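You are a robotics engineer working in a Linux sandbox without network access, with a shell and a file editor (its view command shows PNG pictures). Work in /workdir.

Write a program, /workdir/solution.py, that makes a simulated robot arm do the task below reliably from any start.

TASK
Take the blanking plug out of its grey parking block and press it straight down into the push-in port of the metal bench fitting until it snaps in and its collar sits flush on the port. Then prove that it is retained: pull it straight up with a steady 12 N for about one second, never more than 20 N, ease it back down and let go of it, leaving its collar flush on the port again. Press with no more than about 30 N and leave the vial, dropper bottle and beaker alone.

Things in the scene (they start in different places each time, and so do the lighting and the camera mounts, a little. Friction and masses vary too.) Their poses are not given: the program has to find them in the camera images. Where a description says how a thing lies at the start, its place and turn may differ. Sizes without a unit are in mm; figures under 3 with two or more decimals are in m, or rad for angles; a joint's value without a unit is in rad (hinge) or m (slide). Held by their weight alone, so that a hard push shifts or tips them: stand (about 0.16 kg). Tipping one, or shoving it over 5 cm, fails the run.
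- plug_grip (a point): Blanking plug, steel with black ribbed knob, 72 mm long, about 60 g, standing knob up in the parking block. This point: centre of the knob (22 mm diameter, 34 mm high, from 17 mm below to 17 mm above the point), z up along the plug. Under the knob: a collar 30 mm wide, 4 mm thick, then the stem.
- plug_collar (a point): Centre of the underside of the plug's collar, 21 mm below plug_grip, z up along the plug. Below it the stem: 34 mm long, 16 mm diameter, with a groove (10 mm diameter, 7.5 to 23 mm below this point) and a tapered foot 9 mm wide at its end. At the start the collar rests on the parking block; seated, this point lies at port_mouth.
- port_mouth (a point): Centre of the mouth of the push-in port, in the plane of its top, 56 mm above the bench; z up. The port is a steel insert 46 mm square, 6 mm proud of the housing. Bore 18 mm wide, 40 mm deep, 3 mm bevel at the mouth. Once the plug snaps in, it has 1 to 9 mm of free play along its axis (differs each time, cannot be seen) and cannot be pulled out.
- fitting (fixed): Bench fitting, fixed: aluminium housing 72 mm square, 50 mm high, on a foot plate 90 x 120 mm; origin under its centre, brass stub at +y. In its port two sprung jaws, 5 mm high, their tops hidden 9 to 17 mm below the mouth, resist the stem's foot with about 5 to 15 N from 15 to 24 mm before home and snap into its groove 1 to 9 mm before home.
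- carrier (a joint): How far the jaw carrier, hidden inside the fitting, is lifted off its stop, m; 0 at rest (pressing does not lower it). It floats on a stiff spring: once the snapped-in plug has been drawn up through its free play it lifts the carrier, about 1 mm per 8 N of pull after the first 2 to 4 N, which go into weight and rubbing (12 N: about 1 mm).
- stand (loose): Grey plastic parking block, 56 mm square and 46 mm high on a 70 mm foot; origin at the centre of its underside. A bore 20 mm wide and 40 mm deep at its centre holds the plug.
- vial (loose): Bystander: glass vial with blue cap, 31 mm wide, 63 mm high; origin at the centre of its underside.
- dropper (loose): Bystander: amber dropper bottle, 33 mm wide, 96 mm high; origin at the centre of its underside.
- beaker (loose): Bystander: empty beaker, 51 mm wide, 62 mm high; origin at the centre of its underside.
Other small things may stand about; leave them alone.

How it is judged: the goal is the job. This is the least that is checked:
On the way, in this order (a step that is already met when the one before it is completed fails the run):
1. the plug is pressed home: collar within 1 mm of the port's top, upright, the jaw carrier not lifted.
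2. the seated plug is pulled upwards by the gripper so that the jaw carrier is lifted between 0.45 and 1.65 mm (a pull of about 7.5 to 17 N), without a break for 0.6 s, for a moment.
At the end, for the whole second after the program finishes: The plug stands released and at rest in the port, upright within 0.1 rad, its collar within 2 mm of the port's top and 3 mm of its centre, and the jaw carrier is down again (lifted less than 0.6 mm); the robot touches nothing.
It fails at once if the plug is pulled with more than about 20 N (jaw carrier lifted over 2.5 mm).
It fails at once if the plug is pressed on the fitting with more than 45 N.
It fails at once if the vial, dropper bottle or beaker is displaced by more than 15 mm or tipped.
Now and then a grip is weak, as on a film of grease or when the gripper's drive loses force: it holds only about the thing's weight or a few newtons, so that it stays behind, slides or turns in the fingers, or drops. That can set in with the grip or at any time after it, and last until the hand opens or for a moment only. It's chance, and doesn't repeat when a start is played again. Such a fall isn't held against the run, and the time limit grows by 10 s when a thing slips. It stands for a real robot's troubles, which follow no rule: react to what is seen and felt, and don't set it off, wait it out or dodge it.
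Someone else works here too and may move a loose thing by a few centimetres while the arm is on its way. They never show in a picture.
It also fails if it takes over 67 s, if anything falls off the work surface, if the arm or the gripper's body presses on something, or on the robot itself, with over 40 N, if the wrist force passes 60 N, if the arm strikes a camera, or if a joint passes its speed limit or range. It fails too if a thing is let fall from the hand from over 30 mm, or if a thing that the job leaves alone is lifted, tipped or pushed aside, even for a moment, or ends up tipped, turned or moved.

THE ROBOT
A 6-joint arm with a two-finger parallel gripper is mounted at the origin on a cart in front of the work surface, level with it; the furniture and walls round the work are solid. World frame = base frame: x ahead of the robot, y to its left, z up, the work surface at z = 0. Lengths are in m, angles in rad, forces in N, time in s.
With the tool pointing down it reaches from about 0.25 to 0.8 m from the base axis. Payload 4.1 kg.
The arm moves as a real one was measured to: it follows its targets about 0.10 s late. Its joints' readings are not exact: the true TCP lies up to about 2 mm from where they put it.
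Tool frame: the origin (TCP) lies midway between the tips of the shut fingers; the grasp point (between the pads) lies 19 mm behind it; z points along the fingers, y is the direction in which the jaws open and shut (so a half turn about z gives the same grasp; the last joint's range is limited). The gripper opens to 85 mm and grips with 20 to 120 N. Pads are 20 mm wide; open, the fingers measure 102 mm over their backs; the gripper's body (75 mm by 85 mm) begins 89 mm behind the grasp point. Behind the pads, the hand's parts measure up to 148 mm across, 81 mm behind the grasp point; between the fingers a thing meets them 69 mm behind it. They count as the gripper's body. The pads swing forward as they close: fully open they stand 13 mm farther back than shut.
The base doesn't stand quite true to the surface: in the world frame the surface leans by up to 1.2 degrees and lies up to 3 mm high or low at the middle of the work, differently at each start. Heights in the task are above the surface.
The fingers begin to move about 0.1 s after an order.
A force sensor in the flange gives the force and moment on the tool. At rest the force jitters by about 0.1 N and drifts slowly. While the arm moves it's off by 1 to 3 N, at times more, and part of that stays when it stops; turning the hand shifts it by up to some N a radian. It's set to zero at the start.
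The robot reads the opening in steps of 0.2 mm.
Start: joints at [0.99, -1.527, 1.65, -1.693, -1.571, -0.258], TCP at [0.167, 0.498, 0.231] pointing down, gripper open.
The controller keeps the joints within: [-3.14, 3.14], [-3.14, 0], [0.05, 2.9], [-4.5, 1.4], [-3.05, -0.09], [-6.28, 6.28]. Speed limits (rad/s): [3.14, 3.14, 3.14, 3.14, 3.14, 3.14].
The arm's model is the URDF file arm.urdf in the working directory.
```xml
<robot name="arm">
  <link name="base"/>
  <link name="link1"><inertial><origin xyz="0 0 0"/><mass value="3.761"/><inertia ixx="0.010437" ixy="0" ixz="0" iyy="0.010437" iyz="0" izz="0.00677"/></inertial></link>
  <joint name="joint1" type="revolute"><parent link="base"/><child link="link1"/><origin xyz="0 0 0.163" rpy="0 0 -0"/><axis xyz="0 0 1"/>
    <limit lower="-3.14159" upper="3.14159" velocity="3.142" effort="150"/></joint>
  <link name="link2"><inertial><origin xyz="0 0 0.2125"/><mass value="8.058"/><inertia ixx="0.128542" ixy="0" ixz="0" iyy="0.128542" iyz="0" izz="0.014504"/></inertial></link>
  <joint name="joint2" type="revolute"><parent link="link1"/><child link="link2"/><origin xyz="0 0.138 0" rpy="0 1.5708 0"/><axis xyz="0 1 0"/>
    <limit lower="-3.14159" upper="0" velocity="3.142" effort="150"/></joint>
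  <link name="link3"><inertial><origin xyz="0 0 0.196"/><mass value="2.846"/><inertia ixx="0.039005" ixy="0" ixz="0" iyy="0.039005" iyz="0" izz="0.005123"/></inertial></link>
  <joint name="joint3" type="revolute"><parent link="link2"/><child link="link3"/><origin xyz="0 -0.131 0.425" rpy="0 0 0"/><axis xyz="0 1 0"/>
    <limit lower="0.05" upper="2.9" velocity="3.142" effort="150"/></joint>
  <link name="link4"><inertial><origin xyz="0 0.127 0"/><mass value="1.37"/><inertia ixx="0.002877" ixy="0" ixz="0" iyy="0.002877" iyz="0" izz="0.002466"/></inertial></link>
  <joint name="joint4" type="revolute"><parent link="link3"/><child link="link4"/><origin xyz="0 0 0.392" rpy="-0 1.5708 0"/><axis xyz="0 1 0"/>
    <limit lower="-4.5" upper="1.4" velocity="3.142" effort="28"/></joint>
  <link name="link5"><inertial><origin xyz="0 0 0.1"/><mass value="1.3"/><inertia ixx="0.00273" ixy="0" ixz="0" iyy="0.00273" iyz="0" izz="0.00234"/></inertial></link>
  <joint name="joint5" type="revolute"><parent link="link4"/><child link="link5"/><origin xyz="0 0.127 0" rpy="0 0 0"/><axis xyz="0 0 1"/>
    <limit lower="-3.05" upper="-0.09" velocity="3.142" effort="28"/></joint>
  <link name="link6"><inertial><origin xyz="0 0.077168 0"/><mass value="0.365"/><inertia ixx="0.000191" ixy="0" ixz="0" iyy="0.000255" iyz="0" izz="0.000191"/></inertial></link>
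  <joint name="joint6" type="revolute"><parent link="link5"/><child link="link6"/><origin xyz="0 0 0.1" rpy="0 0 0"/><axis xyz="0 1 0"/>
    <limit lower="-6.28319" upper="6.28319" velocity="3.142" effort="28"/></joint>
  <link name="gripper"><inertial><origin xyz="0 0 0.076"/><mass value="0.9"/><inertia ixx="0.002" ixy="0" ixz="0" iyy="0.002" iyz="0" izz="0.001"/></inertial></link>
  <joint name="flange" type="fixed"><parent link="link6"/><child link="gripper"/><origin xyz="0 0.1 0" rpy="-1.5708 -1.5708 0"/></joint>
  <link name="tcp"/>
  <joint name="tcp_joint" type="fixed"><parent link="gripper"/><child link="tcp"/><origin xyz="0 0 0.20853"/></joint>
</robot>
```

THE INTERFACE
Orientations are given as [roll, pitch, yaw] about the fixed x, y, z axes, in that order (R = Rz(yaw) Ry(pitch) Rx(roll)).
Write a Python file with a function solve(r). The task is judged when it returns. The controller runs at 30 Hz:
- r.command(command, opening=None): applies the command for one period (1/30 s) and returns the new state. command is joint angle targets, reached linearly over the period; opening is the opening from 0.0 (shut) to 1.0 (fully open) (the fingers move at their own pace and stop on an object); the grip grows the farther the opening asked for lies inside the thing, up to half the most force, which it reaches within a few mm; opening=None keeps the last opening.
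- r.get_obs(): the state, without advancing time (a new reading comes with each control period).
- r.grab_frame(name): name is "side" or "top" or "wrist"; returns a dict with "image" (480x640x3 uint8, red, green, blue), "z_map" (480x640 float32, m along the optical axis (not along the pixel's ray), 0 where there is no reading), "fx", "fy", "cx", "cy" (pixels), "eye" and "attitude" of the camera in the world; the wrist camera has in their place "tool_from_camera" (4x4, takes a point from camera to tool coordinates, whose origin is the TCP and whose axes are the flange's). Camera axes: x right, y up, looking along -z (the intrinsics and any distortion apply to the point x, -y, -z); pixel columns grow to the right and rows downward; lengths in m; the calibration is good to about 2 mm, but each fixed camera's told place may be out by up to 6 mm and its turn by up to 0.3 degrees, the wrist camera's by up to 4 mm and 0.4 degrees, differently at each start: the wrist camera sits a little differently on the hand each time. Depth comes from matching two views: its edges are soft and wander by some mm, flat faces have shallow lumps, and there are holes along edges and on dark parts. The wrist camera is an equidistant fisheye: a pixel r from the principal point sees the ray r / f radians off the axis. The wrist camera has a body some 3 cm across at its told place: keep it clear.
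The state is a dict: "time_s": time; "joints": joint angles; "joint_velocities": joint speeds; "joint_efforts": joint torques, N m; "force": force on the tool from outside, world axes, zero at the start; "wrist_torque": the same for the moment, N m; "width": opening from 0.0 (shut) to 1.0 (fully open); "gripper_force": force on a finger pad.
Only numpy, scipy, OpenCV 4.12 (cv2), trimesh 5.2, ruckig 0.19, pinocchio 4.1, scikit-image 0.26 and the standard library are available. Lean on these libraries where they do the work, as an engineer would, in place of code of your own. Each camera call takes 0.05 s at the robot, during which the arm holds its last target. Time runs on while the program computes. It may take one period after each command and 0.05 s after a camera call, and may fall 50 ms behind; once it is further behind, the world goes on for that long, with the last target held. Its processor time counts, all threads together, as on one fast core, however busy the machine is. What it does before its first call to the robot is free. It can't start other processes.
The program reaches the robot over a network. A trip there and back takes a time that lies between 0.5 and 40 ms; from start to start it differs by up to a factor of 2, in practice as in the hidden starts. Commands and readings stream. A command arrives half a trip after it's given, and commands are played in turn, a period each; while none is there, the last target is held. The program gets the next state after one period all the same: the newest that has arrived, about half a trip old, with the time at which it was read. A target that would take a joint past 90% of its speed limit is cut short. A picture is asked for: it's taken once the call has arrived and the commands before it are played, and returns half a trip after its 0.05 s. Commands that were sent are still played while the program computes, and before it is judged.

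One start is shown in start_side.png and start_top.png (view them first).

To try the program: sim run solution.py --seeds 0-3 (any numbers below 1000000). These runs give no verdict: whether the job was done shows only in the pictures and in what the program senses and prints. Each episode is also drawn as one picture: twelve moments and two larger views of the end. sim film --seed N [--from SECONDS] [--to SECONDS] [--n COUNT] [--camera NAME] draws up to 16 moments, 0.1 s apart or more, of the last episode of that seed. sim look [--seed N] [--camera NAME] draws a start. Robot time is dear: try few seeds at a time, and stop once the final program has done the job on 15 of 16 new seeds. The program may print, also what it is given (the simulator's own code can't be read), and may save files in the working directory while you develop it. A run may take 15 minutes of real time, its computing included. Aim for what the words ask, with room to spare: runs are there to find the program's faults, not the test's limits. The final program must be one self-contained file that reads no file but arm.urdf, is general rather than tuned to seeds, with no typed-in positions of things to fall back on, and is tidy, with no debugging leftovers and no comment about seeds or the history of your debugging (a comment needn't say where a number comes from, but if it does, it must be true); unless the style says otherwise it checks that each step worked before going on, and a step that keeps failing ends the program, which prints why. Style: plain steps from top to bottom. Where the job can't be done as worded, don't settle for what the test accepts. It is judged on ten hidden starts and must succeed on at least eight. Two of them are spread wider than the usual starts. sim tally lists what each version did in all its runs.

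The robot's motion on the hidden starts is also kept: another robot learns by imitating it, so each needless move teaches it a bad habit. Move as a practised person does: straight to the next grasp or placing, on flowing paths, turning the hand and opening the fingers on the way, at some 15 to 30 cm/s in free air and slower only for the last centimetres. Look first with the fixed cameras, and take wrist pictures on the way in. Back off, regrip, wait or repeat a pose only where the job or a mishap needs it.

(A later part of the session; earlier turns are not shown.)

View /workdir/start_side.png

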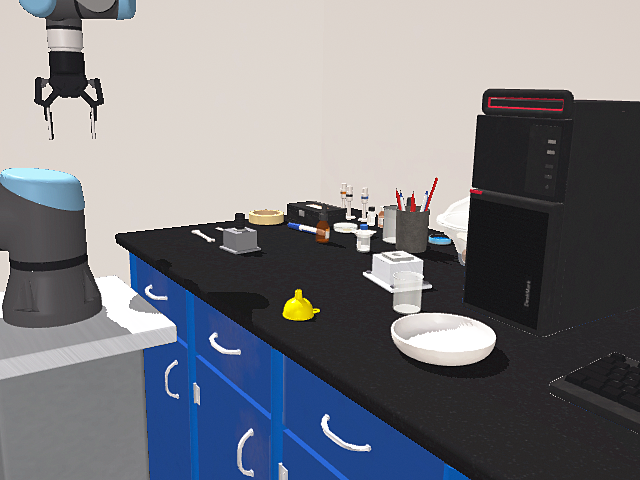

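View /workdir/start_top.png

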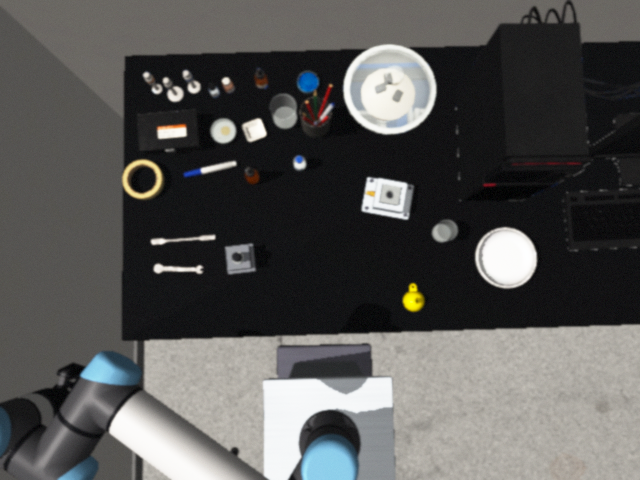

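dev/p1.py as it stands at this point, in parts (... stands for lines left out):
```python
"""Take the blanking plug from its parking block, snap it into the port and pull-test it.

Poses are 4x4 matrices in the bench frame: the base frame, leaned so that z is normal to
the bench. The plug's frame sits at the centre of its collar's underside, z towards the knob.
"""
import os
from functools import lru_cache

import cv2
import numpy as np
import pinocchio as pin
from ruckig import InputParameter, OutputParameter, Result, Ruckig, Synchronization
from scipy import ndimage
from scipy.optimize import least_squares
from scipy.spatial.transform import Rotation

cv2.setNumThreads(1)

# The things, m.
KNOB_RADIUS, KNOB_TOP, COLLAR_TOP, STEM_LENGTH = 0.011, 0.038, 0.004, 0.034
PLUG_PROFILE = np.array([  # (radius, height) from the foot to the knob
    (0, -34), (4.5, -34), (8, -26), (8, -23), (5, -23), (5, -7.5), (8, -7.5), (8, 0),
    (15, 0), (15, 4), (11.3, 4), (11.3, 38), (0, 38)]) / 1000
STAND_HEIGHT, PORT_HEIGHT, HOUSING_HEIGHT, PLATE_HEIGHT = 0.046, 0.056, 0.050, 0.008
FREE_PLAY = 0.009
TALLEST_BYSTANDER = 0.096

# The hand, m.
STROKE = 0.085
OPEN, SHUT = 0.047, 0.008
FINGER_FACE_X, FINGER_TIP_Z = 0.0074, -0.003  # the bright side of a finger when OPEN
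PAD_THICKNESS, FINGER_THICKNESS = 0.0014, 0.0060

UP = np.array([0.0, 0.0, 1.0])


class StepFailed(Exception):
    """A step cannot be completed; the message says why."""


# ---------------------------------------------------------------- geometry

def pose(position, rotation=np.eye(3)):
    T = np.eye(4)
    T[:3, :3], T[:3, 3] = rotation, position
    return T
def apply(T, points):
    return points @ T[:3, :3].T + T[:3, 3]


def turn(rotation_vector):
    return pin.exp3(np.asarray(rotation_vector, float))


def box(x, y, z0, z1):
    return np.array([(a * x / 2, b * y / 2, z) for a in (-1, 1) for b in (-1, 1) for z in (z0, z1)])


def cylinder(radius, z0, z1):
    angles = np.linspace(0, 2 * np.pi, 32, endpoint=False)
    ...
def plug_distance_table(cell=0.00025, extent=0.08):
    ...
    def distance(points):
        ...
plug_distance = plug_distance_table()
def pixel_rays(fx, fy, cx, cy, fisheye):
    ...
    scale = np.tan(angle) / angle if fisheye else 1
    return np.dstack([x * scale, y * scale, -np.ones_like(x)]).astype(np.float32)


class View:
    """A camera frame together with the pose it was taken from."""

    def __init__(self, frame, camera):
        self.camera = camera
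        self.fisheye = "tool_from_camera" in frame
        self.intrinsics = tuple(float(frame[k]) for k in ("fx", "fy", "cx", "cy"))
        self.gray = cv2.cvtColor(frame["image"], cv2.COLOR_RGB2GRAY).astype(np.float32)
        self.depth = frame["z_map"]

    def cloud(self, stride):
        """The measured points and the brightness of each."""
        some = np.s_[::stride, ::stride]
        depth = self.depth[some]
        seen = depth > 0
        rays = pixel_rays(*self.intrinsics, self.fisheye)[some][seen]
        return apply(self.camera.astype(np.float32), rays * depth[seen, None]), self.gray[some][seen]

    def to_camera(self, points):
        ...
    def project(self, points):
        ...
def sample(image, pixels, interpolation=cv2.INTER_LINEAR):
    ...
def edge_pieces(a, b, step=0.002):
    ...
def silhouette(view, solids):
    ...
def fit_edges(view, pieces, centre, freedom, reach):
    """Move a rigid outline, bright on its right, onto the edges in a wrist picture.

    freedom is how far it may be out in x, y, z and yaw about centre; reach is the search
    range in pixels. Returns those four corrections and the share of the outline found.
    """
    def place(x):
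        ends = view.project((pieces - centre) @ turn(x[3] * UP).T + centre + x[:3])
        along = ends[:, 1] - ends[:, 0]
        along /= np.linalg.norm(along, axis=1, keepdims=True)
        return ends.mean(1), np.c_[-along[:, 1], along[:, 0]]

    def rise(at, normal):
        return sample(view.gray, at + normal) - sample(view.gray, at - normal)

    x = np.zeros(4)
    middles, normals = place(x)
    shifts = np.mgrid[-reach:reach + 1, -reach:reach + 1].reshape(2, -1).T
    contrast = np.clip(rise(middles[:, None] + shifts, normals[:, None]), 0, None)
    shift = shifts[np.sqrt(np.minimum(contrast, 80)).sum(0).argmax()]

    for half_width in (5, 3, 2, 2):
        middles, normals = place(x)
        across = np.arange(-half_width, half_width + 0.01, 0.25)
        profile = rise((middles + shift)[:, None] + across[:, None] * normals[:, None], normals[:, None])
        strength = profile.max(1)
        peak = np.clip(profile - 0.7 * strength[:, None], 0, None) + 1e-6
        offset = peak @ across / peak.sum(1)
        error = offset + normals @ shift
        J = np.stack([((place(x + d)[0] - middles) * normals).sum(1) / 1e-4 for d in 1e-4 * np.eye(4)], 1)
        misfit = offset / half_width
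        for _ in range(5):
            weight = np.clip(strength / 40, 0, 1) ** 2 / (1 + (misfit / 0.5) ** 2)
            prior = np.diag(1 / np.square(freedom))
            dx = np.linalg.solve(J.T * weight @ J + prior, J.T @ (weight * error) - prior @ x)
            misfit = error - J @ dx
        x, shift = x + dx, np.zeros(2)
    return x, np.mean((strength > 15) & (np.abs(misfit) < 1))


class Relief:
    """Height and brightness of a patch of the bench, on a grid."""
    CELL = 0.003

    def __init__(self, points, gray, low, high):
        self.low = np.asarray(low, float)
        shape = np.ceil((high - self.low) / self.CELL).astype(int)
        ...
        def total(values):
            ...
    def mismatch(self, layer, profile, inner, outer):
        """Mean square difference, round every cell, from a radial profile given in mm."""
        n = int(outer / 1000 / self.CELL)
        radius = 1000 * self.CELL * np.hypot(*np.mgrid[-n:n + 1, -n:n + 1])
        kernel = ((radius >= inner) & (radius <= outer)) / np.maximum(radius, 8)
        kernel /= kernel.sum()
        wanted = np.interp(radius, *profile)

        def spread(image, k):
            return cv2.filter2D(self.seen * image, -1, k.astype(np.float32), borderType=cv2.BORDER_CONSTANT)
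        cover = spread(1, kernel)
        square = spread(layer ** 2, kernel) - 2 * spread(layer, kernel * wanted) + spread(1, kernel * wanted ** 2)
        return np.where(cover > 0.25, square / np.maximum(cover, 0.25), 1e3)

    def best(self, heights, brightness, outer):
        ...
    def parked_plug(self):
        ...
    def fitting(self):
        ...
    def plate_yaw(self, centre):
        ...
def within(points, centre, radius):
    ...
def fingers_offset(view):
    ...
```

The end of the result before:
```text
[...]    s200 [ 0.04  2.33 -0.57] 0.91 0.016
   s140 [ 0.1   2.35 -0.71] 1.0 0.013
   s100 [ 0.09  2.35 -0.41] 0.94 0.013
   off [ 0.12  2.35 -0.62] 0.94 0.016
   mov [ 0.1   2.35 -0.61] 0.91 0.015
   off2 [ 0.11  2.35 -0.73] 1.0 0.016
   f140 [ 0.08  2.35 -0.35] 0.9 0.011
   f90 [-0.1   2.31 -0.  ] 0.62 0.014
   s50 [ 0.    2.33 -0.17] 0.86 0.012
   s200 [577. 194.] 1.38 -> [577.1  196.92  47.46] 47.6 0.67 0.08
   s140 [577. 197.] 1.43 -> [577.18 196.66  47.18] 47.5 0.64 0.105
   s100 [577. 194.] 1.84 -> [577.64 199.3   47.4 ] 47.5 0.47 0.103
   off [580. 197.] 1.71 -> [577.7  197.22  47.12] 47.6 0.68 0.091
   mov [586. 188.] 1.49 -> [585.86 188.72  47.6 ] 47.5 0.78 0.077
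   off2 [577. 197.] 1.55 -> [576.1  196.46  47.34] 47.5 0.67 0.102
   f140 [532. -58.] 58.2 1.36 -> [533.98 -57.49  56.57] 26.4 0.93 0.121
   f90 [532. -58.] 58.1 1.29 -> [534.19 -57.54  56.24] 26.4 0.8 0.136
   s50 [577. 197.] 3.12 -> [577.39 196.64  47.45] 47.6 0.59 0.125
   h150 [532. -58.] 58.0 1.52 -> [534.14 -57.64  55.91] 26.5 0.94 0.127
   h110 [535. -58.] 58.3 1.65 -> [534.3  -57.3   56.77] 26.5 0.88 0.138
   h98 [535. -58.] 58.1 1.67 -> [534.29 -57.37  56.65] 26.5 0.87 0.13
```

```bash
cd /workdir; python3 - <<'E'
s=open('dev/p1.py').read()
head=s[:s.index('class Relief:')]
head=head.replace('''STAND_HEIGHT, PORT_HEIGHT, HOUSING_HEIGHT, PLATE_HEIGHT = 0.046, 0.056, 0.050, 0.008
''','''STAND_HEIGHT, PORT_HEIGHT = 0.046, 0.056
STAND_BOXES = ((0.070, 0.070, 0, 0.006), (0.056, 0.056, 0.006, STAND_HEIGHT))  # x, y, bottom, top
FITTING_BOXES = ((0.090, 0.120, 0, 0.008), (0.072, 0.072, 0.008, 0.050))
''').replace('''FREE_PLAY = 0.009
TALLEST_BYSTANDER = 0.096
''','''FREE_PLAY = 0.009
CARRIER_GIVE = 0.001 / 8  # m per N
CARRY_CLEARANCE = 0.111  # the foot travels this high, above the tallest bystander
WORK_AREA = np.array([(0.25, -0.45), (0.82, 0.50)])

# Forces, N.
PRESS, PULL, SETTLE = 25.0, 12.0, 8.0
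''').replace('''
UP = np.array([0.0, 0.0, 1.0])


class StepFailed(Exception):
    """A step cannot be completed; the message says why."""
''','''HAND_BOXES = (  # x, y, from z, to z in tool axes; the fingers OPEN
    (0.020, 0.064, -0.045, -0.003), (0.040, 0.130, -0.110, -0.045), (0.075, 0.085, -0.210, -0.110),
    (0.190, 0.060, -0.210, -0.170), (0.200, 0.200, -0.370, -0.240))

# The arm.
PERIOD = 1 / 30
LAG_PERIODS = 3
JOINT_STIFFNESS = np.array([6000.0, 6000, 6000, 1200, 1200, 1200])  # N m per rad
JOINT_RANGE = np.array([(-3.14, 3.14), (-3.14, 0), (0.05, 2.9), (-4.5, 1.4), (-3.05, -0.09), (-6.28, 6.28)])
TRAVEL_SPEED = 0.28

UP = np.array([0.0, 0.0, 1.0])
POINT_DOWN = np.diag([1.0, -1.0, -1.0])
ATTEMPTS = 5


class Mishap(Exception):
    """A step did not work, but the plug can be taken up again."""


class GiveUp(Exception):
    """The job cannot go on."""
''').replace('''def box(x, y, z0, z1):''','''def swing(start, end):
    """Rotation vector of the shortest turn from one unit vector to another."""
    axis = np.cross(start, end)
    sine = np.linalg.norm(axis)
    return axis * np.arctan2(sine, start @ end) / max(sine, 1e-12)


def lean(T):
    return np.linalg.norm(swing(UP, T[:3, 2]))


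def raised(T, height):
    return pose(height * UP) @ T


def within(points, centre, radius):
    return np.hypot(*(points[:, :2] - centre[:2]).T) < radius


def distance_to_boxes(T, boxes, points):
    """Distance of each point from the nearest of some boxes fixed in frame T; negative inside."""
    local = apply(np.linalg.inv(T), points)
    return np.min([(np.abs(local - (0, 0, (z0 + z1) / 2)) - (x / 2, y / 2, (z1 - z0) / 2)).max(1)
                   for x, y, z0, z1 in boxes], 0)


def box(x, y, z0, z1):''').replace('''    def __init__(self, frame, camera):
        self.camera = camera''','''    def __init__(self, frame, camera, depth_scale=1.0):
        self.camera = camera''').replace('''self.depth = frame["z_map"]''','''self.depth = frame["z_map"] * np.float32(depth_scale)''').replace('''        seen = depth > 0
        rays = pixel_rays(*self.intrinsics, self.fisheye)[some][seen]
        return apply(self.camera.astype(np.float32), rays * depth[seen, None]), self.gray[some][seen]
''','''        seen = depth.ravel() > 0
        rays = pixel_rays(*self.intrinsics, self.fisheye)[some]
        points = cv2.transform(rays * depth[..., None], self.camera[:3]).reshape(-1, 3)
        return points.compress(seen, 0), self.gray[some].compress(seen)
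''')
open('dev/head.py','w').write(head)
E
cat > dev/tail.py <<'E'
def fit_block(view, boxes, block):
    """Refine the pose of a bright block on the dark bench; None if it is not there."""
    for reach in (22, 3):
        centre = block[:3, 3]
        outline = silhouette(view, [apply(block, box(*size)) for size in boxes])
        if len(outline) < 30:
            return None
        x, found = fit_edges(view, outline, centre, (0.01, 0.01, 0.005, 0.1), reach)
        block = pose(centre + x[:3], turn(x[3] * UP) @ block[:3, :3])
    return block if found > 0.55 else None


def fit_plug(points, guess, moves=np.eye(6)[:5]):
    """Fit the plug to depth points. The rows of moves are its allowed shifts and turns, in its own axes.

    Returns its pose and which points lie on it.
    """
    local = apply(np.linalg.inv(guess), points)

    def shifted(x):
        move = x @ moves
        return pose(move[:3], turn(move[3:] / 0.03))

    def misfit(x):
        T = shifted(x)
        return plug_distance((local - T[:3, 3]) @ T[:3, :3])
    x = np.zeros(len(moves))
    for tolerance in (0.003, 0.001):
        x = least_squares(lambda mm: misfit(mm / 1000), 1000 * x, loss="cauchy", f_scale=tolerance,
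                          x_scale=2.0, gtol=None, ftol=1e-3, max_nfev=15).x / 1000
    return guess @ shifted(x), np.abs(misfit(x)) < 0.002


def thinned(points, most=400):
    return points[::len(points) // most + 1]


def mount_error(view):
    """Error of the wrist camera's told place, from a view (in tool axes) of the OPEN fingers."""
    pieces = []
    for side in (-1, 1):
        y0, y1 = sorted(side * (OPEN / 2 + PAD_THICKNESS + np.array([0, FINGER_THICKNESS])))
        x, tip, root = FINGER_FACE_X, FINGER_TIP_Z, FINGER_TIP_Z - 0.04
        pieces += [edge_pieces((x, y0, root), (x, y0, tip - 0.004)),
                   edge_pieces((x, y0 + 0.001, tip), (x, y1 - 0.001, tip), 0.0004),
                   edge_pieces((x, y1, tip - 0.004), (x, y1, root))]
    x, found = fit_edges(view, np.concatenate(pieces), np.zeros(3), (0.003, 0.003, 0.003, 1e-6), 12)
    return -x[:3], found


class Relief:
    """Height and brightness of a patch of the bench, on a grid."""
    CELL = 0.003

    def __init__(self, points, gray, low, high):
        shape = np.ceil((high - low) / self.CELL).astype(int)
        i, j = (np.floor((points[:, k] - low[k]) / self.CELL).astype(int) for k in (0, 1))
        inside = (i >= 0) & (i < shape[0]) & (j >= 0) & (j < shape[1])
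        index = (i * shape[1] + j)[inside]

        def total(values):
            return np.bincount(index, values, shape.prod()).reshape(shape).astype(np.float32)
        count = total(None)
        self.seen = np.minimum(count, 1)
        self.height = total(points[inside, 2]) / np.maximum(count, 1)
        self.bright = total(np.clip((gray[inside] - 45) / 30, 0, 1)) / np.maximum(count, 1)
        self.xy = low + self.CELL * (np.dstack(np.indices(shape)) + 0.5)

    def mismatch(self, layer, profile, inner, outer):
        """Mean square difference, round every cell, from a radial profile given in mm."""
        n = int(outer / 1000 / self.CELL)
        radius = 1000 * self.CELL * np.hypot(*np.mgrid[-n:n + 1, -n:n + 1])
        kernel = ((radius >= inner) & (radius <= outer)) / np.maximum(radius, 8)
        kernel /= kernel.sum()
        wanted = np.interp(radius, *profile)

        def spread(image, k):
            return cv2.filter2D(self.seen * image, -1, k.astype(np.float32), borderType=cv2.BORDER_CONSTANT)
        cover = spread(1, kernel)
        square = spread(layer ** 2, kernel) - 2 * spread(layer, kernel * wanted) + spread(1, kernel * wanted ** 2)
        return np.where(cover > 0.35, square / np.maximum(cover, 0.35), np.inf)

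    def match(self, heights, brightness, outer):
        """Place of the best match to radial profiles of height and brightness; None if it is poor."""
        cost = self.mismatch(1000 * np.clip(self.height, -0.01, 0.12), heights, 0, outer) / 100
        cost += 12 * self.mismatch(self.bright, brightness, 15, outer)
        cell = np.unravel_index(cost.argmin(), cost.shape)
        return self.xy[cell] if cost[cell] < 4.5 else None

    def lobe_angle(self, centre, radius, lobes):
        """Direction of the bright lobes that cross a ring round centre."""
        x, y = np.moveaxis(self.xy - centre, -1, 0)
        ring = (np.abs(np.hypot(x, y) - radius) < 0.006) & (self.seen > 0)
        bright = self.bright[ring]
        return np.angle(np.sum((bright - bright.mean()) * (x[ring] + 1j * y[ring]) ** lobes)) / lobes

    def stand(self):
        """Rough pose of the parking block with the plug in it, or None."""
        xy = self.match(([0, 9, 15, 28, 42], [78, 76, 48, 43, 4]), ([35, 48], [1, 0]), 48)
        return None if xy is None else pose([*xy, 0], turn((self.lobe_angle(xy, 0.040, 4) + np.pi / 4) * UP))

    def fitting(self):
        """Rough pose of the fitting, or None."""
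        xy = self.match(([0, 10, 30, 38, 50, 60], [40, 53, 50, 42, 12, 5]), ([45, 72], [1, 0]), 62)
        return None if xy is None else pose([*xy, 0], turn((self.lobe_angle(xy, 0.054, 2) + np.pi / 2) * UP))


# ---------------------------------------------------------------- the robot

class Arm:
    """Streams tool poses to the controller. A target is x, y, z, yaw and two components of tilt."""

    def __init__(self, robot):
        self.model = pin.buildModelFromUrdf(os.path.join(os.path.dirname(os.path.abspath(__file__)), "arm.urdf"))
        self.data = self.model.createData()
        self.tcp = self.model.getFrameId("tcp")
        self.robot = robot
        self.state = robot.get_obs()
        self.joints = np.array(self.state["joints"])
        self.opening = STROKE
        self.holding = False
        self.force_zero = np.zeros(3)
        self.recent_forces = deque([np.zeros(3)], 6)
        self.mount, self.mount_quality, self.depth_scale = np.zeros(3), 0.0, 1.0
        self.generator, self.motion, self.next = Ruckig(6, PERIOD), InputParameter(6), OutputParameter(6)
        self.motion.max_acceleration = [0.7, 0.7, 0.9, 3.0, 2.0, 2.0]
        self.motion.max_jerk = [3.0, 3.0, 6.0, 15.0, 10.0, 10.0]
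        self.motion.per_dof_synchronization = [Synchronization.No if i == 2 else Synchronization.Time for i in range(6)]
        self.set_bench(np.eye(4))

    def set_bench(self, bench):
        self.bench, self.from_base = bench, np.linalg.inv(bench)
        self.motion.current_position = self.coordinates(self.forward(self.joints))
        self.sent = deque([self.target[:3]] * (LAG_PERIODS + 1), LAG_PERIODS + 1)

    def forward(self, joints):
        pin.framesForwardKinematics(self.model, self.data, joints)
        return self.from_base @ self.data.oMf[self.tcp].homogeneous

    def jacobian(self, joints):
        J = pin.computeFrameJacobian(self.model, self.data, joints, self.tcp, pin.LOCAL_WORLD_ALIGNED)
        return np.vstack([self.from_base[:3, :3] @ J[:3], self.from_base[:3, :3] @ J[3:]])

    def inverse(self, target, joints):
        """Joint angles near the given ones for a target; None if it is out of reach."""
        rotation = turn([*target[4:], 0]) @ turn(target[3] * UP) @ POINT_DOWN
        for _ in range(12):
            T = self.forward(joints)
            error = np.r_[target[:3] - T[:3, 3], pin.log3(rotation @ T[:3, :3].T)]
            if np.abs(error).max() < 1e-6:
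                in_range = (joints > JOINT_RANGE[:, 0] + 0.05) & (joints < JOINT_RANGE[:, 1] - 0.05)
                return joints if in_range.all() else None
            joints = joints + np.linalg.solve(self.jacobian(joints), error)
        return None

    def coordinates(self, T):
        """The target for a tool pose, with the yaw nearest the present one."""
        tilt = swing(-UP, T[:3, 2])
        x_axis = turn(-tilt) @ T[:3, 0]
        yaw = self.target[3] + np.angle((x_axis[0] + 1j * x_axis[1]) * np.exp(-1j * self.target[3]))
        return np.r_[T[:3, 3], yaw, tilt[:2]]

    def can_reach(self, T):
        """Whether the way to a pose stays in range and away from singular postures."""
        joints = self.joints
        for target in np.linspace(self.target, self.coordinates(T), 13)[1:]:
            joints = self.inverse(target, joints)
            if joints is None or abs(np.sin(joints[4])) < 0.4 or not 0.45 < joints[2] < 2.6:
                return False
        return True

    @property
    def target(self):
        return np.array(self.motion.current_position)

    @property
    def tool(self):
        return self.forward(np.array(self.state["joints"]))

    @property
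    def force(self):
        return self.recent_forces[-1] - self.force_zero

    @property
    def width(self):
        return self.state["width"] * STROKE

    def zero_force(self):
        self.force_zero = np.median(self.recent_forces, 0)

    def send(self):
        """Command the present target for one period."""
        joints = self.inverse(self.target, self.joints)
        if joints is None or np.abs(joints - self.joints).max() > 2.7 * PERIOD:
            raise GiveUp("the arm cannot follow its path")
        self.joints = joints
        self.state = self.robot.command(joints, self.opening / STROKE)
        self.sent.append(self.target[:3])
        self.recent_forces.append(self.from_base[:3, :3] @ self.state["force"])
        if self.holding and self.width < KNOB_RADIUS:
            self.holding = False
            raise Mishap("the plug slipped out of the fingers")

    def wait(self, seconds):
        for _ in range(round(seconds / PERIOD)):
            self.send()

    def aim(self, T, vertical_speed=0.2, arrival_speed=0.0):
        """Head for a pose from the present motion. The height moves at its own pace."""
        goal = self.coordinates(T)
        way = np.abs(goal - self.target)[:2] + 0.05
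        self.motion.target_position = goal
        self.motion.target_velocity = [0, 0, arrival_speed, 0, 0, 0]
        self.motion.max_velocity = [*(TRAVEL_SPEED * way / np.linalg.norm(way)), vertical_speed, 1.2, 0.8, 0.8]

    def sideways_to_go(self):
        """What is left of the move apart from the height, turns counted at 5 cm from the axis."""
        return np.linalg.norm((self.motion.target_position - self.target) * [1, 1, 0, 0.05, 0.05, 0.05])

    def run(self, until=lambda: False):
        """Move on until a condition holds or the goal is reached."""
        while not until():
            result = self.generator.update(self.motion, self.next)
            self.next.pass_to_input(self.motion)
            self.send()
            if result != Result.Working:
                return

    def move(self, T, vertical_speed=0.2):
        self.aim(T, vertical_speed)
        self.run()

    def stop(self):
        self.motion.control_interface = ControlInterface.Velocity
        self.motion.target_velocity = [0] * 6
        self.run()
        self.motion.control_interface = ControlInterface.Position

    def comply(self, push, give=0.0):
        """One period of force control: push down (or pull, if negative) and yield sideways.

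        The arm is a spring behind a delay, so the travel that is commanded but not yet felt is
        taken off the travel still needed. give is the compliance of what is pushed, in m per N.
        """
        J = self.jacobian(self.joints)[:3]
        compliance = (J * J) @ (1 / JOINT_STIFFNESS) + give * UP
        excess = self.force - push * UP
        excess[:2] -= np.clip(excess[:2], -1.0, 1.0)
        step = np.array([0.25, 0.25, 0.5]) * (compliance * excess - (self.sent[-1] - self.sent[0]))
        self.motion.current_position = self.target + np.r_[step, 0, 0, 0]
        self.motion.current_velocity = np.r_[step / PERIOD, 0, 0, 0]
        self.motion.current_acceleration = [0] * 6
        self.send()

    def look(self):
        """A wrist picture. Open fingers in it correct the camera's told place on the hand."""
        before = self.state
        frame = self.robot.grab_frame("wrist")
        self.state = after = self.robot.get_obs()
        exposure = after["time_s"] - 0.05
        joints = np.array([np.interp(exposure, (before["time_s"], after["time_s"]), pair)
                           for pair in zip(before["joints"], after["joints"])])
        if abs(self.width - OPEN) < 0.001 and self.mount_quality < 0.95:
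            error, quality = mount_error(View(frame, frame["tool_from_camera"]))
            if quality > max(self.mount_quality, 0.5):
                self.mount, self.mount_quality = error, quality
        tool = self.forward(joints)
        return View(frame, tool @ pose(self.mount) @ frame["tool_from_camera"], self.depth_scale), tool


# ---------------------------------------------------------------- finding things

@dataclass
class Scene:
    stand: np.ndarray
    fitting: np.ndarray
    clutter: np.ndarray  # points on everything else that stands on the bench

    @property
    def port(self):
        return pose(self.fitting[:3, 3] + PORT_HEIGHT * UP)

    def in_port(self, plug):
        foot = apply(plug, -STEM_LENGTH * UP) - self.port[:3, 3]
        return np.hypot(*foot[:2]) < 0.012 and foot[2] < 0 and lean(plug) < 0.5


def survey(arm):
    """Find the lean of the bench, the parking block and the fitting with the top camera."""
    for _ in range(3):
        frame = arm.robot.grab_frame("top")
        camera = pose(frame["eye"], Rotation.from_euler("xyz", frame["attitude"]).as_matrix())
        points, gray = View(frame, camera).cloud(1)
        middle = np.r_[WORK_AREA.mean(0), 0]
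        x, y, z = points.T
        over_bench = (x > WORK_AREA[0, 0]) & (x < WORK_AREA[1, 0]) & (y > WORK_AREA[0, 1]) & (y < WORK_AREA[1, 1])
        points, gray = points[over_bench] - middle, gray[over_bench]

        some = points[::7]
        terms, plane = np.c_[some[:, :2], np.ones(len(some))], np.zeros(3)
        for tolerance in (0.04, 0.015, 0.008, 0.005, 0.005):
            on_bench = np.abs(terms @ plane - some[:, 2]) < tolerance
            plane = np.linalg.lstsq(terms[on_bench], some[on_bench, 2], rcond=None)[0]
        level = turn([plane[1], -plane[0], 0])
        points = (points - plane[2] * UP) @ level + middle

        relief = Relief(points, gray, *WORK_AREA)
        stand, fitting = relief.stand(), relief.fitting()
        if stand is not None and fitting is not None:
            arm.set_bench(pose(middle, level) @ pose(-middle))
            points = points[points[:, 2] > 0.015][::2]
            return Scene(stand, fitting, points[~within(points, stand[:3, 3], 0.05) & ~within(points, fitting[:3, 3], 0.06)])
    raise GiveUp("the top camera does not show the parked plug and the fitting")


def scene_cloud(view, tool, stride=2):
    """The points of a wrist view that are not on the hand."""
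    points, gray = view.cloud(stride)
    beyond = points @ tool[:3, 2].astype(np.float32) > tool[:3, 3] @ tool[:3, 2] + 0.005
    return points.compress(beyond, 0), gray.compress(beyond)


def see_parked_plug(arm, scene, view, tool):
    """Pose of the plug, if it rests in the parking block near where that was last seen."""
    points, gray = scene_cloud(view, tool)
    stand = Relief(points, gray, scene.stand[:2, 3] - 0.13, scene.stand[:2, 3] + 0.13).stand()
    if stand is not None:
        stand = fit_block(view, STAND_BOXES, stand)
    if stand is None:
        return None
    scene.stand = stand
    top = stand[:3, 3] + STAND_HEIGHT * UP

    # The block's known size gives its distance better than the depth map does.
    points = points[within(points, top, 0.026)]
    rim, knob = points[~within(points, top, 0.018), 2], points[within(points, top, 0.007), 2]
    if min(len(rim), len(knob)) < 5 or abs(np.percentile(knob, 60) - np.median(rim) - KNOB_TOP) > 0.004:
        return None
    arm.depth_scale *= (view.camera[2, 3] - top[2]) / (view.camera[2, 3] - np.median(rim))

    outline = silhouette(view, [top + cylinder(KNOB_RADIUS, COLLAR_TOP, KNOB_TOP)])[:, ::-1]
    x, _ = fit_edges(view, outline, top, (0.002, 0.002, 1e-6, 1e-6), 2)
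    return pose(top + x[:3])


def see_standing_plug(points, mouth):
    """Pose of the plug if it stands, at any depth, in the bore with this mouth."""
    points = points[within(points, mouth, 0.028) & (points[:, 2] > mouth[2] + 0.007) & (points[:, 2] < mouth[2] + 0.08)]
    if len(points) < 60:
        return None
    top = np.percentile(points[:, 2], 90)
    guess = pose([*np.median(points[points[:, 2] > top - 0.005, :2], 0), top - KNOB_TOP])
    plug, on_plug = fit_plug(thinned(points), guess)
    return plug if on_plug.mean() > 0.6 and lean(plug) < 0.5 else None


def see_fallen_plug(scene, points, gray):
    """Pose of the plug if it lies on its side: a heap of its shape, dark at the knob and bright at the stem."""
    loose = (points[:, 2] > 0.006) & (points[:, 2] < 0.11)
    points, gray = points[loose], gray[loose]
    fitting_boxes = FITTING_BOXES + ((0.046, 0.046, 0, PORT_HEIGHT),)
    loose = (distance_to_boxes(scene.fitting, fitting_boxes, points) > 0.003) \
        & (distance_to_boxes(scene.stand, STAND_BOXES, points) > 0.003)
    points, gray = points[loose], gray[loose]
    if len(points) < 100:
        return None

    # Knobs are sought among the dark points, then the plug is tried in every direction from each.
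    tree = cKDTree(points)
    dark = points[(gray < 70) & (points[:, 2] > 0.016)]
    cells, counts = np.unique(np.round(dark / 0.012).astype(int), axis=0, return_counts=True)
    angles = np.linspace(0, 2 * np.pi, 16, endpoint=False)
    ridge = np.array([(0.021, 0.0), (0.033, 0.0), (0.010, 0.0), (0.002, 0.003), (-0.004, -0.004), (-0.026, -0.006)])
    guesses = []
    for knob in 0.012 * cells[counts >= 6]:
        if within(knob[None], WORK_AREA.mean(0), 0.5)[0]:
            knob = dark[np.linalg.norm(dark - knob, axis=1) < 0.012].mean(0)
            axes = np.c_[np.cos(angles), np.sin(angles), 0 * angles]
            gap, nearest = tree.query(knob + (ridge[:, :1] - 0.021) * axes[:, None] + ridge[:, 1:] * UP)
            wrong = (gray[nearest] < 70) != (ridge[:, 0] > COLLAR_TOP)
            cost = (np.minimum(gap, 0.01) + 0.006 * wrong).sum(1)
            guesses.append((cost.min(), knob, axes[cost.argmin()]))

    best, best_score = None, 0.6
    for _, knob, axis in sorted(guesses, key=lambda guess: guess[0])[:8]:
        plug = pose(knob - 0.021 * axis - 0.008 * UP, turn(swing(UP, axis)))
        for margin in (0.012, 0.007):
            near = thinned(np.flatnonzero(plug_distance(apply(np.linalg.inv(plug), points)) < margin))
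            if len(near) < 50:
                break
            plug, on_plug = fit_plug(points[near], plug)
        else:
            height = apply(np.linalg.inv(plug), points[near])[:, 2]
            knob_shade, stem_shade = (gray[near][on_plug & part] for part in (height > 0.008, height < 0))
            if min(len(knob_shade), len(stem_shade)) > 0.08 * len(near) and on_plug.mean() > best_score \
                    and np.median(stem_shade) > 1.5 * np.median(knob_shade):
                best, best_score = plug, on_plug.mean()
    return best


def see_plug_in_hand(view, tool, held):
    """The plug's pose in the hand: as it was gripped, unless it has clearly slid or turned."""
    points = apply(np.linalg.inv(tool), view.cloud(2)[0])
    points = points[(np.abs(points[:, 1]) < 0.006) & (points[:, 2] > -0.042)]
    points = thinned(points[np.linalg.norm(points, axis=1) < 0.07])
    if len(points) < 30:
        raise Mishap("the plug is not seen in the hand")
    slides = [held @ pose(-slide * UP) for slide in np.arange(-0.004, 0.028, 0.002)]
    guess = min(slides, key=lambda T: np.minimum(np.abs(plug_distance(apply(np.linalg.inv(T), points))), 0.003).sum())
    seen, on_plug = fit_plug(points, guess, np.eye(6)[[0, 2, 4]])
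    change = np.linalg.inv(held) @ seen
    log("inhand", change[:3, 3] * 1e3, lean(change), on_plug.mean(), len(points))
    moved = np.linalg.norm(change[:3, 3]) > 0.003 or lean(change) > 0.1
    return seen if moved and on_plug.mean() > 0.6 else held


def search(arm, scene):
    """Find the plug after a mishap: in the port, in the parking block or lying on the bench."""
    def find():
        view, tool = arm.look()
        points, gray = scene_cloud(view, tool)
        plug = see_standing_plug(points, scene.port[:3, 3])
        if plug is None:
            plug = see_parked_plug(arm, scene, view, tool)
        if plug is None:
            plug = see_standing_plug(points, scene.stand[:3, 3] + STAND_HEIGHT * UP)
        if plug is None:
            plug = see_fallen_plug(scene, points, gray)
        return plug

    port, stand = scene.port[:3, 3], scene.stand[:3, 3]
    lookouts = [None] + [np.r_[xy[:2] * 0.9, 0.26] for xy in ((port + stand) / 2, stand, port, port - (0.1, 0, 0))]
    for lookout in lookouts:
        if lookout is not None:
            arm.move(pose(lookout, turn(np.arctan2(lookout[1], lookout[0]) * UP) @ POINT_DOWN))
        plug = find()
        for _ in range(12):
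            if plug is None or lean(plug) < 0.5:
                break
            arm.wait(0.3)
            earlier, plug = plug, find()
            if plug is not None and np.linalg.norm(apply(plug, KNOB_TOP * UP) - apply(earlier, KNOB_TOP * UP)) < 0.003:
                break
        if plug is not None:
            return plug
    raise GiveUp("the plug cannot be found")


# ---------------------------------------------------------------- choosing the hand's pose

def grip_on_knob(pitch=0.0, depth=0.012):
    """The plug's pose in tool axes, with the knob's centre depth behind the fingertips."""
    rotation = turn([0, pitch, 0]) @ POINT_DOWN
    return pose(-depth * UP - 0.021 * rotation[:, 2], rotation)


def best_pose(arm, scene, options):
    """Of some (cost, tool pose, grip), the cheapest within reach, counting turns and nearness to clutter."""
    clutter = scene.clutter[within(scene.clutter, options[0][1][:3, 3], 0.42)]
    present = arm.tool[:3, :3]
    rated = []
    for cost, T, held in sorted(options, key=lambda option: option[0]):
        room = np.sort(np.r_[distance_to_boxes(T, HAND_BOXES, clutter), 1, 1, 1])[2]
        turning = np.linalg.norm(pin.log3(T[:3, :3] @ present.T))
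        rated.append((cost + 0.3 * turning + 200 * max(0.015 - room, 0), room, T, held))
    for _, room, T, held in sorted(rated, key=lambda option: option[0]):
        if room > 0 and arm.can_reach(T):
            return T, held
    raise GiveUp("the hand has no room there, or it is out of reach")


def round_the_axis(arm, scene, plug, held):
    """The best tool pose for a given pose of the plug and grip; the turn about the plug's axis is free."""
    bearing = np.arctan2(plug[1, 3], plug[0, 3])
    upright = pose(plug[:3, 3], turn(swing(UP, plug[:3, 2])))
    options = [(0.5 * abs(angle), upright @ pose(0 * UP, turn((bearing + angle) * UP)) @ np.linalg.inv(held), held)
               for angle in np.radians(np.arange(-150, 181, 30))]
    return best_pose(arm, scene, options)[0]


def slanted_grasp(arm, scene, plug, pitches=(45, 55, 65)):
    """A grasp on a lying plug, slanted so that the same grip can stand it in the port."""
    axis = plug[:3, 2]
    across = np.cross(UP, axis) / np.linalg.norm(np.cross(UP, axis))
    plug = pose(plug[:3, 3], np.c_[np.cross(across, axis), across, axis])
    tips = box(0.020, 0.040, -0.01, 0)
    options = []
    for pitch in pitches:
        for depth in (0.010, 0.008, 0.006, 0.004, 0.002):
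            held = grip_on_knob(np.radians(pitch), depth)
            T = plug @ pose(0 * UP, turn(np.pi * UP)) @ np.linalg.inv(held)
            if apply(T, tips)[:, 2].min() > 0.003:
                options.append((abs(pitch - 55) / 40 - 100 * depth, T, held))
    if not options:
        raise GiveUp("the fingers cannot get round the fallen plug")
    return best_pose(arm, scene, options)


# ---------------------------------------------------------------- the steps

def reach_for_parked_plug(arm, scene):
    """Swoop towards the parking block, correcting the aim with wrist pictures on the way in."""
    held = grip_on_knob()
    plug = pose(scene.stand[:3, 3] + STAND_HEIGHT * UP)
    grasp = round_the_axis(arm, scene, plug, held)
    arm.opening = OPEN
    last_look = 0.047  # above the grasp; the fingertips are still clear of the knob
    duration = np.linalg.norm(grasp[:2, 3] - arm.target[:2]) / TRAVEL_SPEED + 1.1
    sink_speed = max((arm.target[2] - grasp[2, 3] - last_look) / duration, 0.05)
    arm.aim(raised(grasp, last_look), sink_speed)
    arm.run(lambda: arm.sideways_to_go() < 0.015)

    for look in range(ATTEMPTS):
        plug = see_parked_plug(arm, scene, *arm.look())
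        if plug is None:
            raise Mishap("the plug is not seen in the parking block")
        shift = plug[:3, 3] - (grasp @ held)[:3, 3]
        log("plug", plug[:3, 3] * 1e3, "shift", shift * 1e3, "mount", arm.mount * 1e3, arm.mount_quality, arm.depth_scale, arm.target[2])
        grasp = pose(shift) @ grasp
        sideways = np.hypot(*shift[:2])
        if look > 0 and sideways < 0.004:
            return grasp, held
        arm.aim(raised(grasp, last_look - (0.010 if sideways < 0.02 else 0.001)), 0.08)
        arm.run(lambda: arm.sideways_to_go() < 0.002 and arm.target[2] < grasp[2, 3] + last_look)
    raise Mishap("the parking block keeps moving")


def reach_for_stray_plug(arm, scene):
    """Find the plug wherever a mishap left it and bring the open hand in line with it."""
    plug = search(arm, scene)
    log("found", plug[:3, 3] * 1e3, plug[:3, 2])
    if lean(plug) < 0.5:
        if lean(plug) < 0.09:
            plug = pose(apply(plug, 0.021 * UP) - 0.021 * UP)
        held = grip_on_knob()
        grasp = round_the_axis(arm, scene, plug, held)
        arm.aim(grasp @ pose(-0.045 * UP), 0.08)
        arm.run(lambda: arm.sideways_to_go() < 0.001)
        return grasp, held

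    for _ in range(ATTEMPTS):
        grasp, held = slanted_grasp(arm, scene, plug)
        before = grasp @ pose(-0.05 * UP)
        if arm.target[2] > CARRY_CLEARANCE:
            arm.aim(raised(before, max(CARRY_CLEARANCE + 0.01 - before[2, 3], 0)))
            arm.run(lambda: arm.sideways_to_go() < 0.01)
        arm.move(before, 0.15)
        earlier, plug = plug, see_fallen_plug(scene, *scene_cloud(*arm.look()))
        if plug is None:
            raise Mishap("the fallen plug is not where it was seen")
        log("again", plug[:3, 3] * 1e3, plug[:3, 2])
        if np.linalg.norm(apply(plug, 0.021 * UP) - apply(earlier, 0.021 * UP)) < 0.006:
            return slanted_grasp(arm, scene, plug)
    raise Mishap("the fallen plug keeps rolling")


def grip(arm, grasp):
    """Come down round the knob and close on it."""
    arm.zero_force()
    arm.aim(grasp, 0.07)
    arm.run(lambda: abs(arm.target[2] - grasp[2, 3]) < 0.001 or arm.force[2] > 8)
    if arm.force[2] > 8:
        raise Mishap("the fingers met something on the way down")
    for _ in range(3):
        arm.opening = SHUT
        arm.run()
        widths = deque([np.inf] * 3, 3)
        for _ in range(30):
            arm.send()
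            widths.append(arm.width)
            if arm.width < OPEN - 0.005 and max(widths) - min(widths) < 0.0005:
                break
        log("grip", arm.width * 1e3, arm.state["gripper_force"], arm.force)
        if not 0.015 < arm.width < 0.027:
            raise Mishap("the fingers did not close on the knob")
        if arm.state["gripper_force"] > 20:
            arm.holding = True
            return
        open_fingers(arm)
    raise Mishap("the grip stays weak")


def open_fingers(arm):
    arm.holding, arm.opening = False, OPEN
    for _ in range(30):
        if arm.width > OPEN - 0.008:
            return
        arm.send()
    raise GiveUp("the fingers do not open")


def carry_to_port(arm, scene, held):
    """Lift the plug, arc over to the port and bring its foot to just above the mouth."""
    entry = round_the_axis(arm, scene, scene.port, held)
    rise = CARRY_CLEARANCE - PORT_HEIGHT + STEM_LENGTH
    lifted = arm.tool
    lifted[2, 3] = entry[2, 3] + rise
    arm.aim(lifted)
    arm.run(lambda: arm.target[2] > lifted[2, 3] - 0.05)
    arm.aim(raised(entry, rise))
    arm.run(lambda: arm.sideways_to_go() < 0.04)
    arm.aim(raised(entry, rise - 0.02), 0.05)
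    arm.run(lambda: arm.sideways_to_go() < 0.006)

    for _ in range(3):
        view, tool = arm.look()
        fitting = fit_block(view, FITTING_BOXES, scene.fitting)
        if fitting is not None:
            break
        arm.move(raised(entry, rise + 0.02))
    else:
        raise GiveUp("the wrist camera does not show the fitting")
    log("fitting", fitting[:3, 3] * 1e3, (fitting - scene.fitting)[:3, 3] * 1e3)
    heading = (entry @ held)[:3, :3]
    scene.fitting = fitting
    held = see_plug_in_hand(view, tool, held)
    entry = pose(scene.port[:3, 3], heading) @ np.linalg.inv(held)
    arm.aim(raised(entry, STEM_LENGTH + 0.004), 0.12, arrival_speed=-0.012)
    arm.run()
    return held


def straighten_in_port(arm, scene, held):
    """Stand a plug that was gripped leaning in the port upright."""
    plug = arm.tool @ held
    if lean(plug) > 0.03:
        upright = turn(swing(plug[:3, 2], UP)) @ plug[:3, :3]
        arm.move(pose([*scene.port[:2, 3], plug[2, 3]], upright) @ np.linalg.inv(held))


def press_home(arm, scene, held):
    """Press until the plug stops. Returns how far short of home that is."""
    def to_go():
        return (arm.tool @ held)[2, 3] - scene.port[2, 3]

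    heights, zeroed = deque(maxlen=5), not to_go() > STEM_LENGTH
    for _ in range(round(12 / PERIOD)):
        if not zeroed and to_go() < STEM_LENGTH + 0.001:
            arm.zero_force()
            zeroed = True
        in_the_jaws = 0.006 < to_go() < STEM_LENGTH - 0.004 and arm.force[2] < 0.75 * PRESS
        arm.comply(PRESS, give=0.00005 if in_the_jaws else 0.0)
        heights.append(to_go())
        if arm.force[2] > 0.85 * PRESS and len(heights) == 5 and heights[0] - heights[-1] < 0.0003:
            return to_go()
        if to_go() < -0.012:
            raise Mishap("the fingers slide down over the plug")
    raise Mishap("the plug does not come to rest under the press")


def pull(arm, seconds):
    """Pull with PULL. True once it has been steady that long; False if the hand comes away."""
    start, steady = arm.tool[2, 3], 0.0
    for _ in range(round(8 / PERIOD)):
        arm.comply(-PULL, give=CARRIER_GIVE if arm.force[2] < 3 else 0.0)
        steady = steady + PERIOD if abs(arm.force[2] + PULL) < 1.5 else 0.0
        if steady >= seconds:
            return True
        if arm.tool[2, 3] > start + FREE_PLAY + 0.005:
            break
    return False


def insert(arm, scene, held):
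    """Take the gripped plug from wherever it is to home in the port."""
    for _ in range(3):
        if scene.in_port(arm.tool @ held):
            straighten_in_port(arm, scene, held)
        else:
            held = carry_to_port(arm, scene, held)
        short = press_home(arm, scene, held)
        log("short", short * 1e3, arm.force)
        if short < 0.004:
            return
        if short < STEM_LENGTH - 0.008 or pull(arm, 0.1):
            raise Mishap(f"the plug stopped {1000 * short:.0f} mm short of home")
    raise GiveUp("the plug does not enter the port")


def ease_down(arm):
    """Lower the plug until its collar bears on the port, then take the load off."""
    for _ in range(round(5 / PERIOD)):
        bearing = arm.force[2] > 3
        arm.comply(SETTLE, give=0.0 if bearing else CARRIER_GIVE)
        if arm.force[2] > 0.85 * SETTLE and abs(arm.sent[-1][2] - arm.sent[0][2]) < 0.0002:
            break
    else:
        raise Mishap("the collar does not come down on the port")
    for _ in range(3):
        arm.comply(2.0)


def let_go(arm):
    """Open the fingers and lift them clear of the knob."""
    arm.stop()
    for _ in range(10):
        if not arm.holding or abs(arm.force[2]) < 5:
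            break
        arm.comply(0.0)
    arm.stop()
    open_fingers(arm)
    clear = arm.tool
    clear[2, 3] = max(clear[2, 3], PORT_HEIGHT + KNOB_TOP + 0.04)
    arm.move(clear)


def check_seated(arm, scene):
    """The plug must be seen upright, with its knob as high above the port's top as a flush collar puts it."""
    points, _ = scene_cloud(*arm.look())
    mouth = scene.port[:3, 3]
    plug = see_standing_plug(points, mouth)
    if plug is None:
        raise Mishap("the plug is not seen in the port")
    rim = points[within(points, mouth, 0.023) & ~within(points, mouth, 0.018) & (np.abs(points[:, 2] - mouth[2]) < 0.006)]
    gap = plug[2, 3] - (np.median(rim[:, 2]) if len(rim) > 10 else mouth[2])
    log("check", gap * 1e3, lean(plug), (plug[:3, 3] - mouth) * 1e3)
    if gap > 0.002:
        raise Mishap(f"the collar stands {1000 * gap:.0f} mm above the port")


def solve(r):
    arm = Arm(r)
    try:
        scene = survey(arm)
        reach, proven = reach_for_parked_plug, False
        for _ in range(ATTEMPTS):
            try:
                grasp, held = reach(arm, scene)
                grip(arm, grasp)
                insert(arm, scene, held)
                if not (proven or pull(arm, 1.0)):
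                    raise Mishap("the pull did not hold")
                proven = True
                log("pulled", arm.force)
                ease_down(arm)
                let_go(arm)
                check_seated(arm, scene)
                print(f"The plug is seated and held a pull of {PULL:.0f} N.")
                return
            except Mishap as mishap:
                print(f"{arm.state['time_s']:.1f} s: {mishap}.")
                let_go(arm)
                reach = reach_for_stray_plug
        raise GiveUp(f"{ATTEMPTS} attempts failed")
    except GiveUp as reason:
        print(f"Stopped: {reason}.")
E
python3 - <<'E'
h=open('/workdir/dev/head.py').read()
h=h.replace("from functools","from collections import deque\nfrom dataclasses import dataclass\nfrom functools").replace("import InputParameter","import ControlInterface, InputParameter").replace("from scipy.spatial.transform","from scipy.spatial import cKDTree\nfrom scipy.spatial.transform")
open('/workdir/dev/src.py','w').write(h+open('/workdir/dev/tail.py').read())
E
cat > dev/harness.py <<'E'


# ---- dev harness
import pickle, time as _time
np.set_printoptions(precision=2, suppress=True, linewidth=160)
_R = None
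def log(*a):
    print(f"[{_R.t:.2f}]", *[round(float(x), 3) if isinstance(x, (float, np.floating)) else x for x in a])
class _Rec:
    def __init__(s, r): s.r, s.log, s.frames, s.t = r, [], [], 0
    def get_obs(s): return s.r.get_obs()
    def command(s, q, op=None):
        q, op = tamper(s, q, op)
        o = s.r.command(q, op); s.t = o['time_s']; s.log.append((np.array(q), op, o)); return o
    def grab_frame(s, n):
        f = s.r.grab_frame(n); s.frames.append((n, f, s.r.get_obs())); return f
def tamper(s, q, op): return q, op
_solve = solve
def solve(r):
    global _R
    _R = _Rec(r)
    try: _solve(_R)
    finally:
        tag = f"{_R.frames[0][1]['eye'][0]*1e5:.0f}"
        print('tag', tag, 'end', round(_R.t,2))
        pickle.dump((_R.log, _R.frames), open(f'/workdir/dev/run_{tag}.pkl', 'wb'))
E
cat > dev/mk.sh <<'E'
cd /workdir; cat dev/src.py dev/harness.py $1 > try.py; grep -v '^ *log(' dev/src.py > solution.py
E
sh dev/mk.sh; sim run try.py --seeds 0-2
```

```text
seed 0: ran (15.02 s, 0.43 s of it while the program computed)
  peaks (forces smoothed over 0.04 s; joint_speed as a share of its limit): {'wrist_N': 22.43, 'joint_speed': 0.2}
  printed:
    [2.67] plug [602.93 188.45  49.17] shift [-2.57  0.95  3.17] mount [ 0.32 -1.39  0.58] 1.0 1.013 0.111
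    [3.00] plug [603.21 187.91  49.47] shift [ 0.28 -0.54  0.29] mount [ 0.32 -1.39  0.58] 1.0 1.012 0.105
    [4.22] grip 18.189 60.311 [-0.03 -0.04  4.1 ]
    [5.96] fitting [424.4  -10.43   4.18] [-4.1   0.07  4.18]
    [5.96] inhand [-1.02  0.   -0.35] 0.017 0.928 391
    [9.68] short -0.574 [-7.32  0.09 21.87]
    [11.45] pulled [  1.04  -0.85 -11.91]
    [13.65] check 0.083 0.024 [-2.8  -0.79 -0.86]
    The plug is seated and held a pull of 12 N.
    tag 37234 end 13.65
seed 1: ran (15.12 s, 0.52 s of it while the program computed)
  peaks (forces smoothed over 0.04 s; joint_speed as a share of its limit): {'wrist_N': 21.18, 'joint_speed': 0.16}
  printed:
    [2.69] plug [575.62 199.29  45.67] shift [ 3.12 -6.21 -0.33] mount [-0.21  2.39  0.41] 1.0 1.001 0.111
    [3.21] plug [576.01 199.4   44.3 ] shift [ 0.39  0.11 -1.37] mount [-0.21  2.39  0.41] 1.0 1.007 0.093
    [4.47] grip 18.189 60.379 [-0.91  0.17  3.42]
    [6.30] fitting [532.1  -55.4   -0.89] [ 4.6  -8.9  -0.89]
    [6.30] inhand [-0.89  0.   -0.4 ] 0.014 0.957 208
    [9.56] short 0.077 [-3.57  1.71 21.29]
    [11.46] pulled [  1.43  -0.8  -11.8 ]
    [13.76] check 0.006 0.005 [ 0.19  0.71 -0.45]
    The plug is seated and held a pull of 12 N.
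    tag 39437 end 13.76
seed 2: ran (14.65 s, 0.3 s of it while the program computed)
  peaks (forces smoothed over 0.04 s; joint_speed as a share of its limit): {'wrist_N': 22.26, 'joint_speed': 0.18}
  printed:
    [2.60] plug [558.79 226.38  47.34] shift [-7.71 -6.12  1.34] mount [ 1.12 -0.79 -1.36] 1.0 0.995 0.11
    [3.13] plug [557.55 226.83  46.69] shift [-1.24  0.45 -0.65] mount [ 1.12 -0.79 -1.36] 1.0 0.997 0.093
    [4.32] grip 17.975 60.271 [-0.48  0.32  4.56]
    [6.42] fitting [446.35 -83.67   1.45] [-6.15 -4.17  1.45]
    [6.42] inhand [ 1.22  0.   -6.49] 0.036 0.94 333
    [10.02] short -0.143 [-5.29  2.84 21.75]
    [11.55] pulled [  1.51  -0.93 -11.74]
    [13.28] check -0.125 0.042 [-0.7  -1.07  0.01]
    The plug is seated and held a pull of 12 N.
    tag 35299 end 13.28
seed 0 drawn, picture: /workdir/pics/film_12_0.png
seed 1 drawn, picture: /workdir/pics/film_12_1.png
seed 2 drawn, picture: /workdir/pics/film_12_2.png
3 run
```

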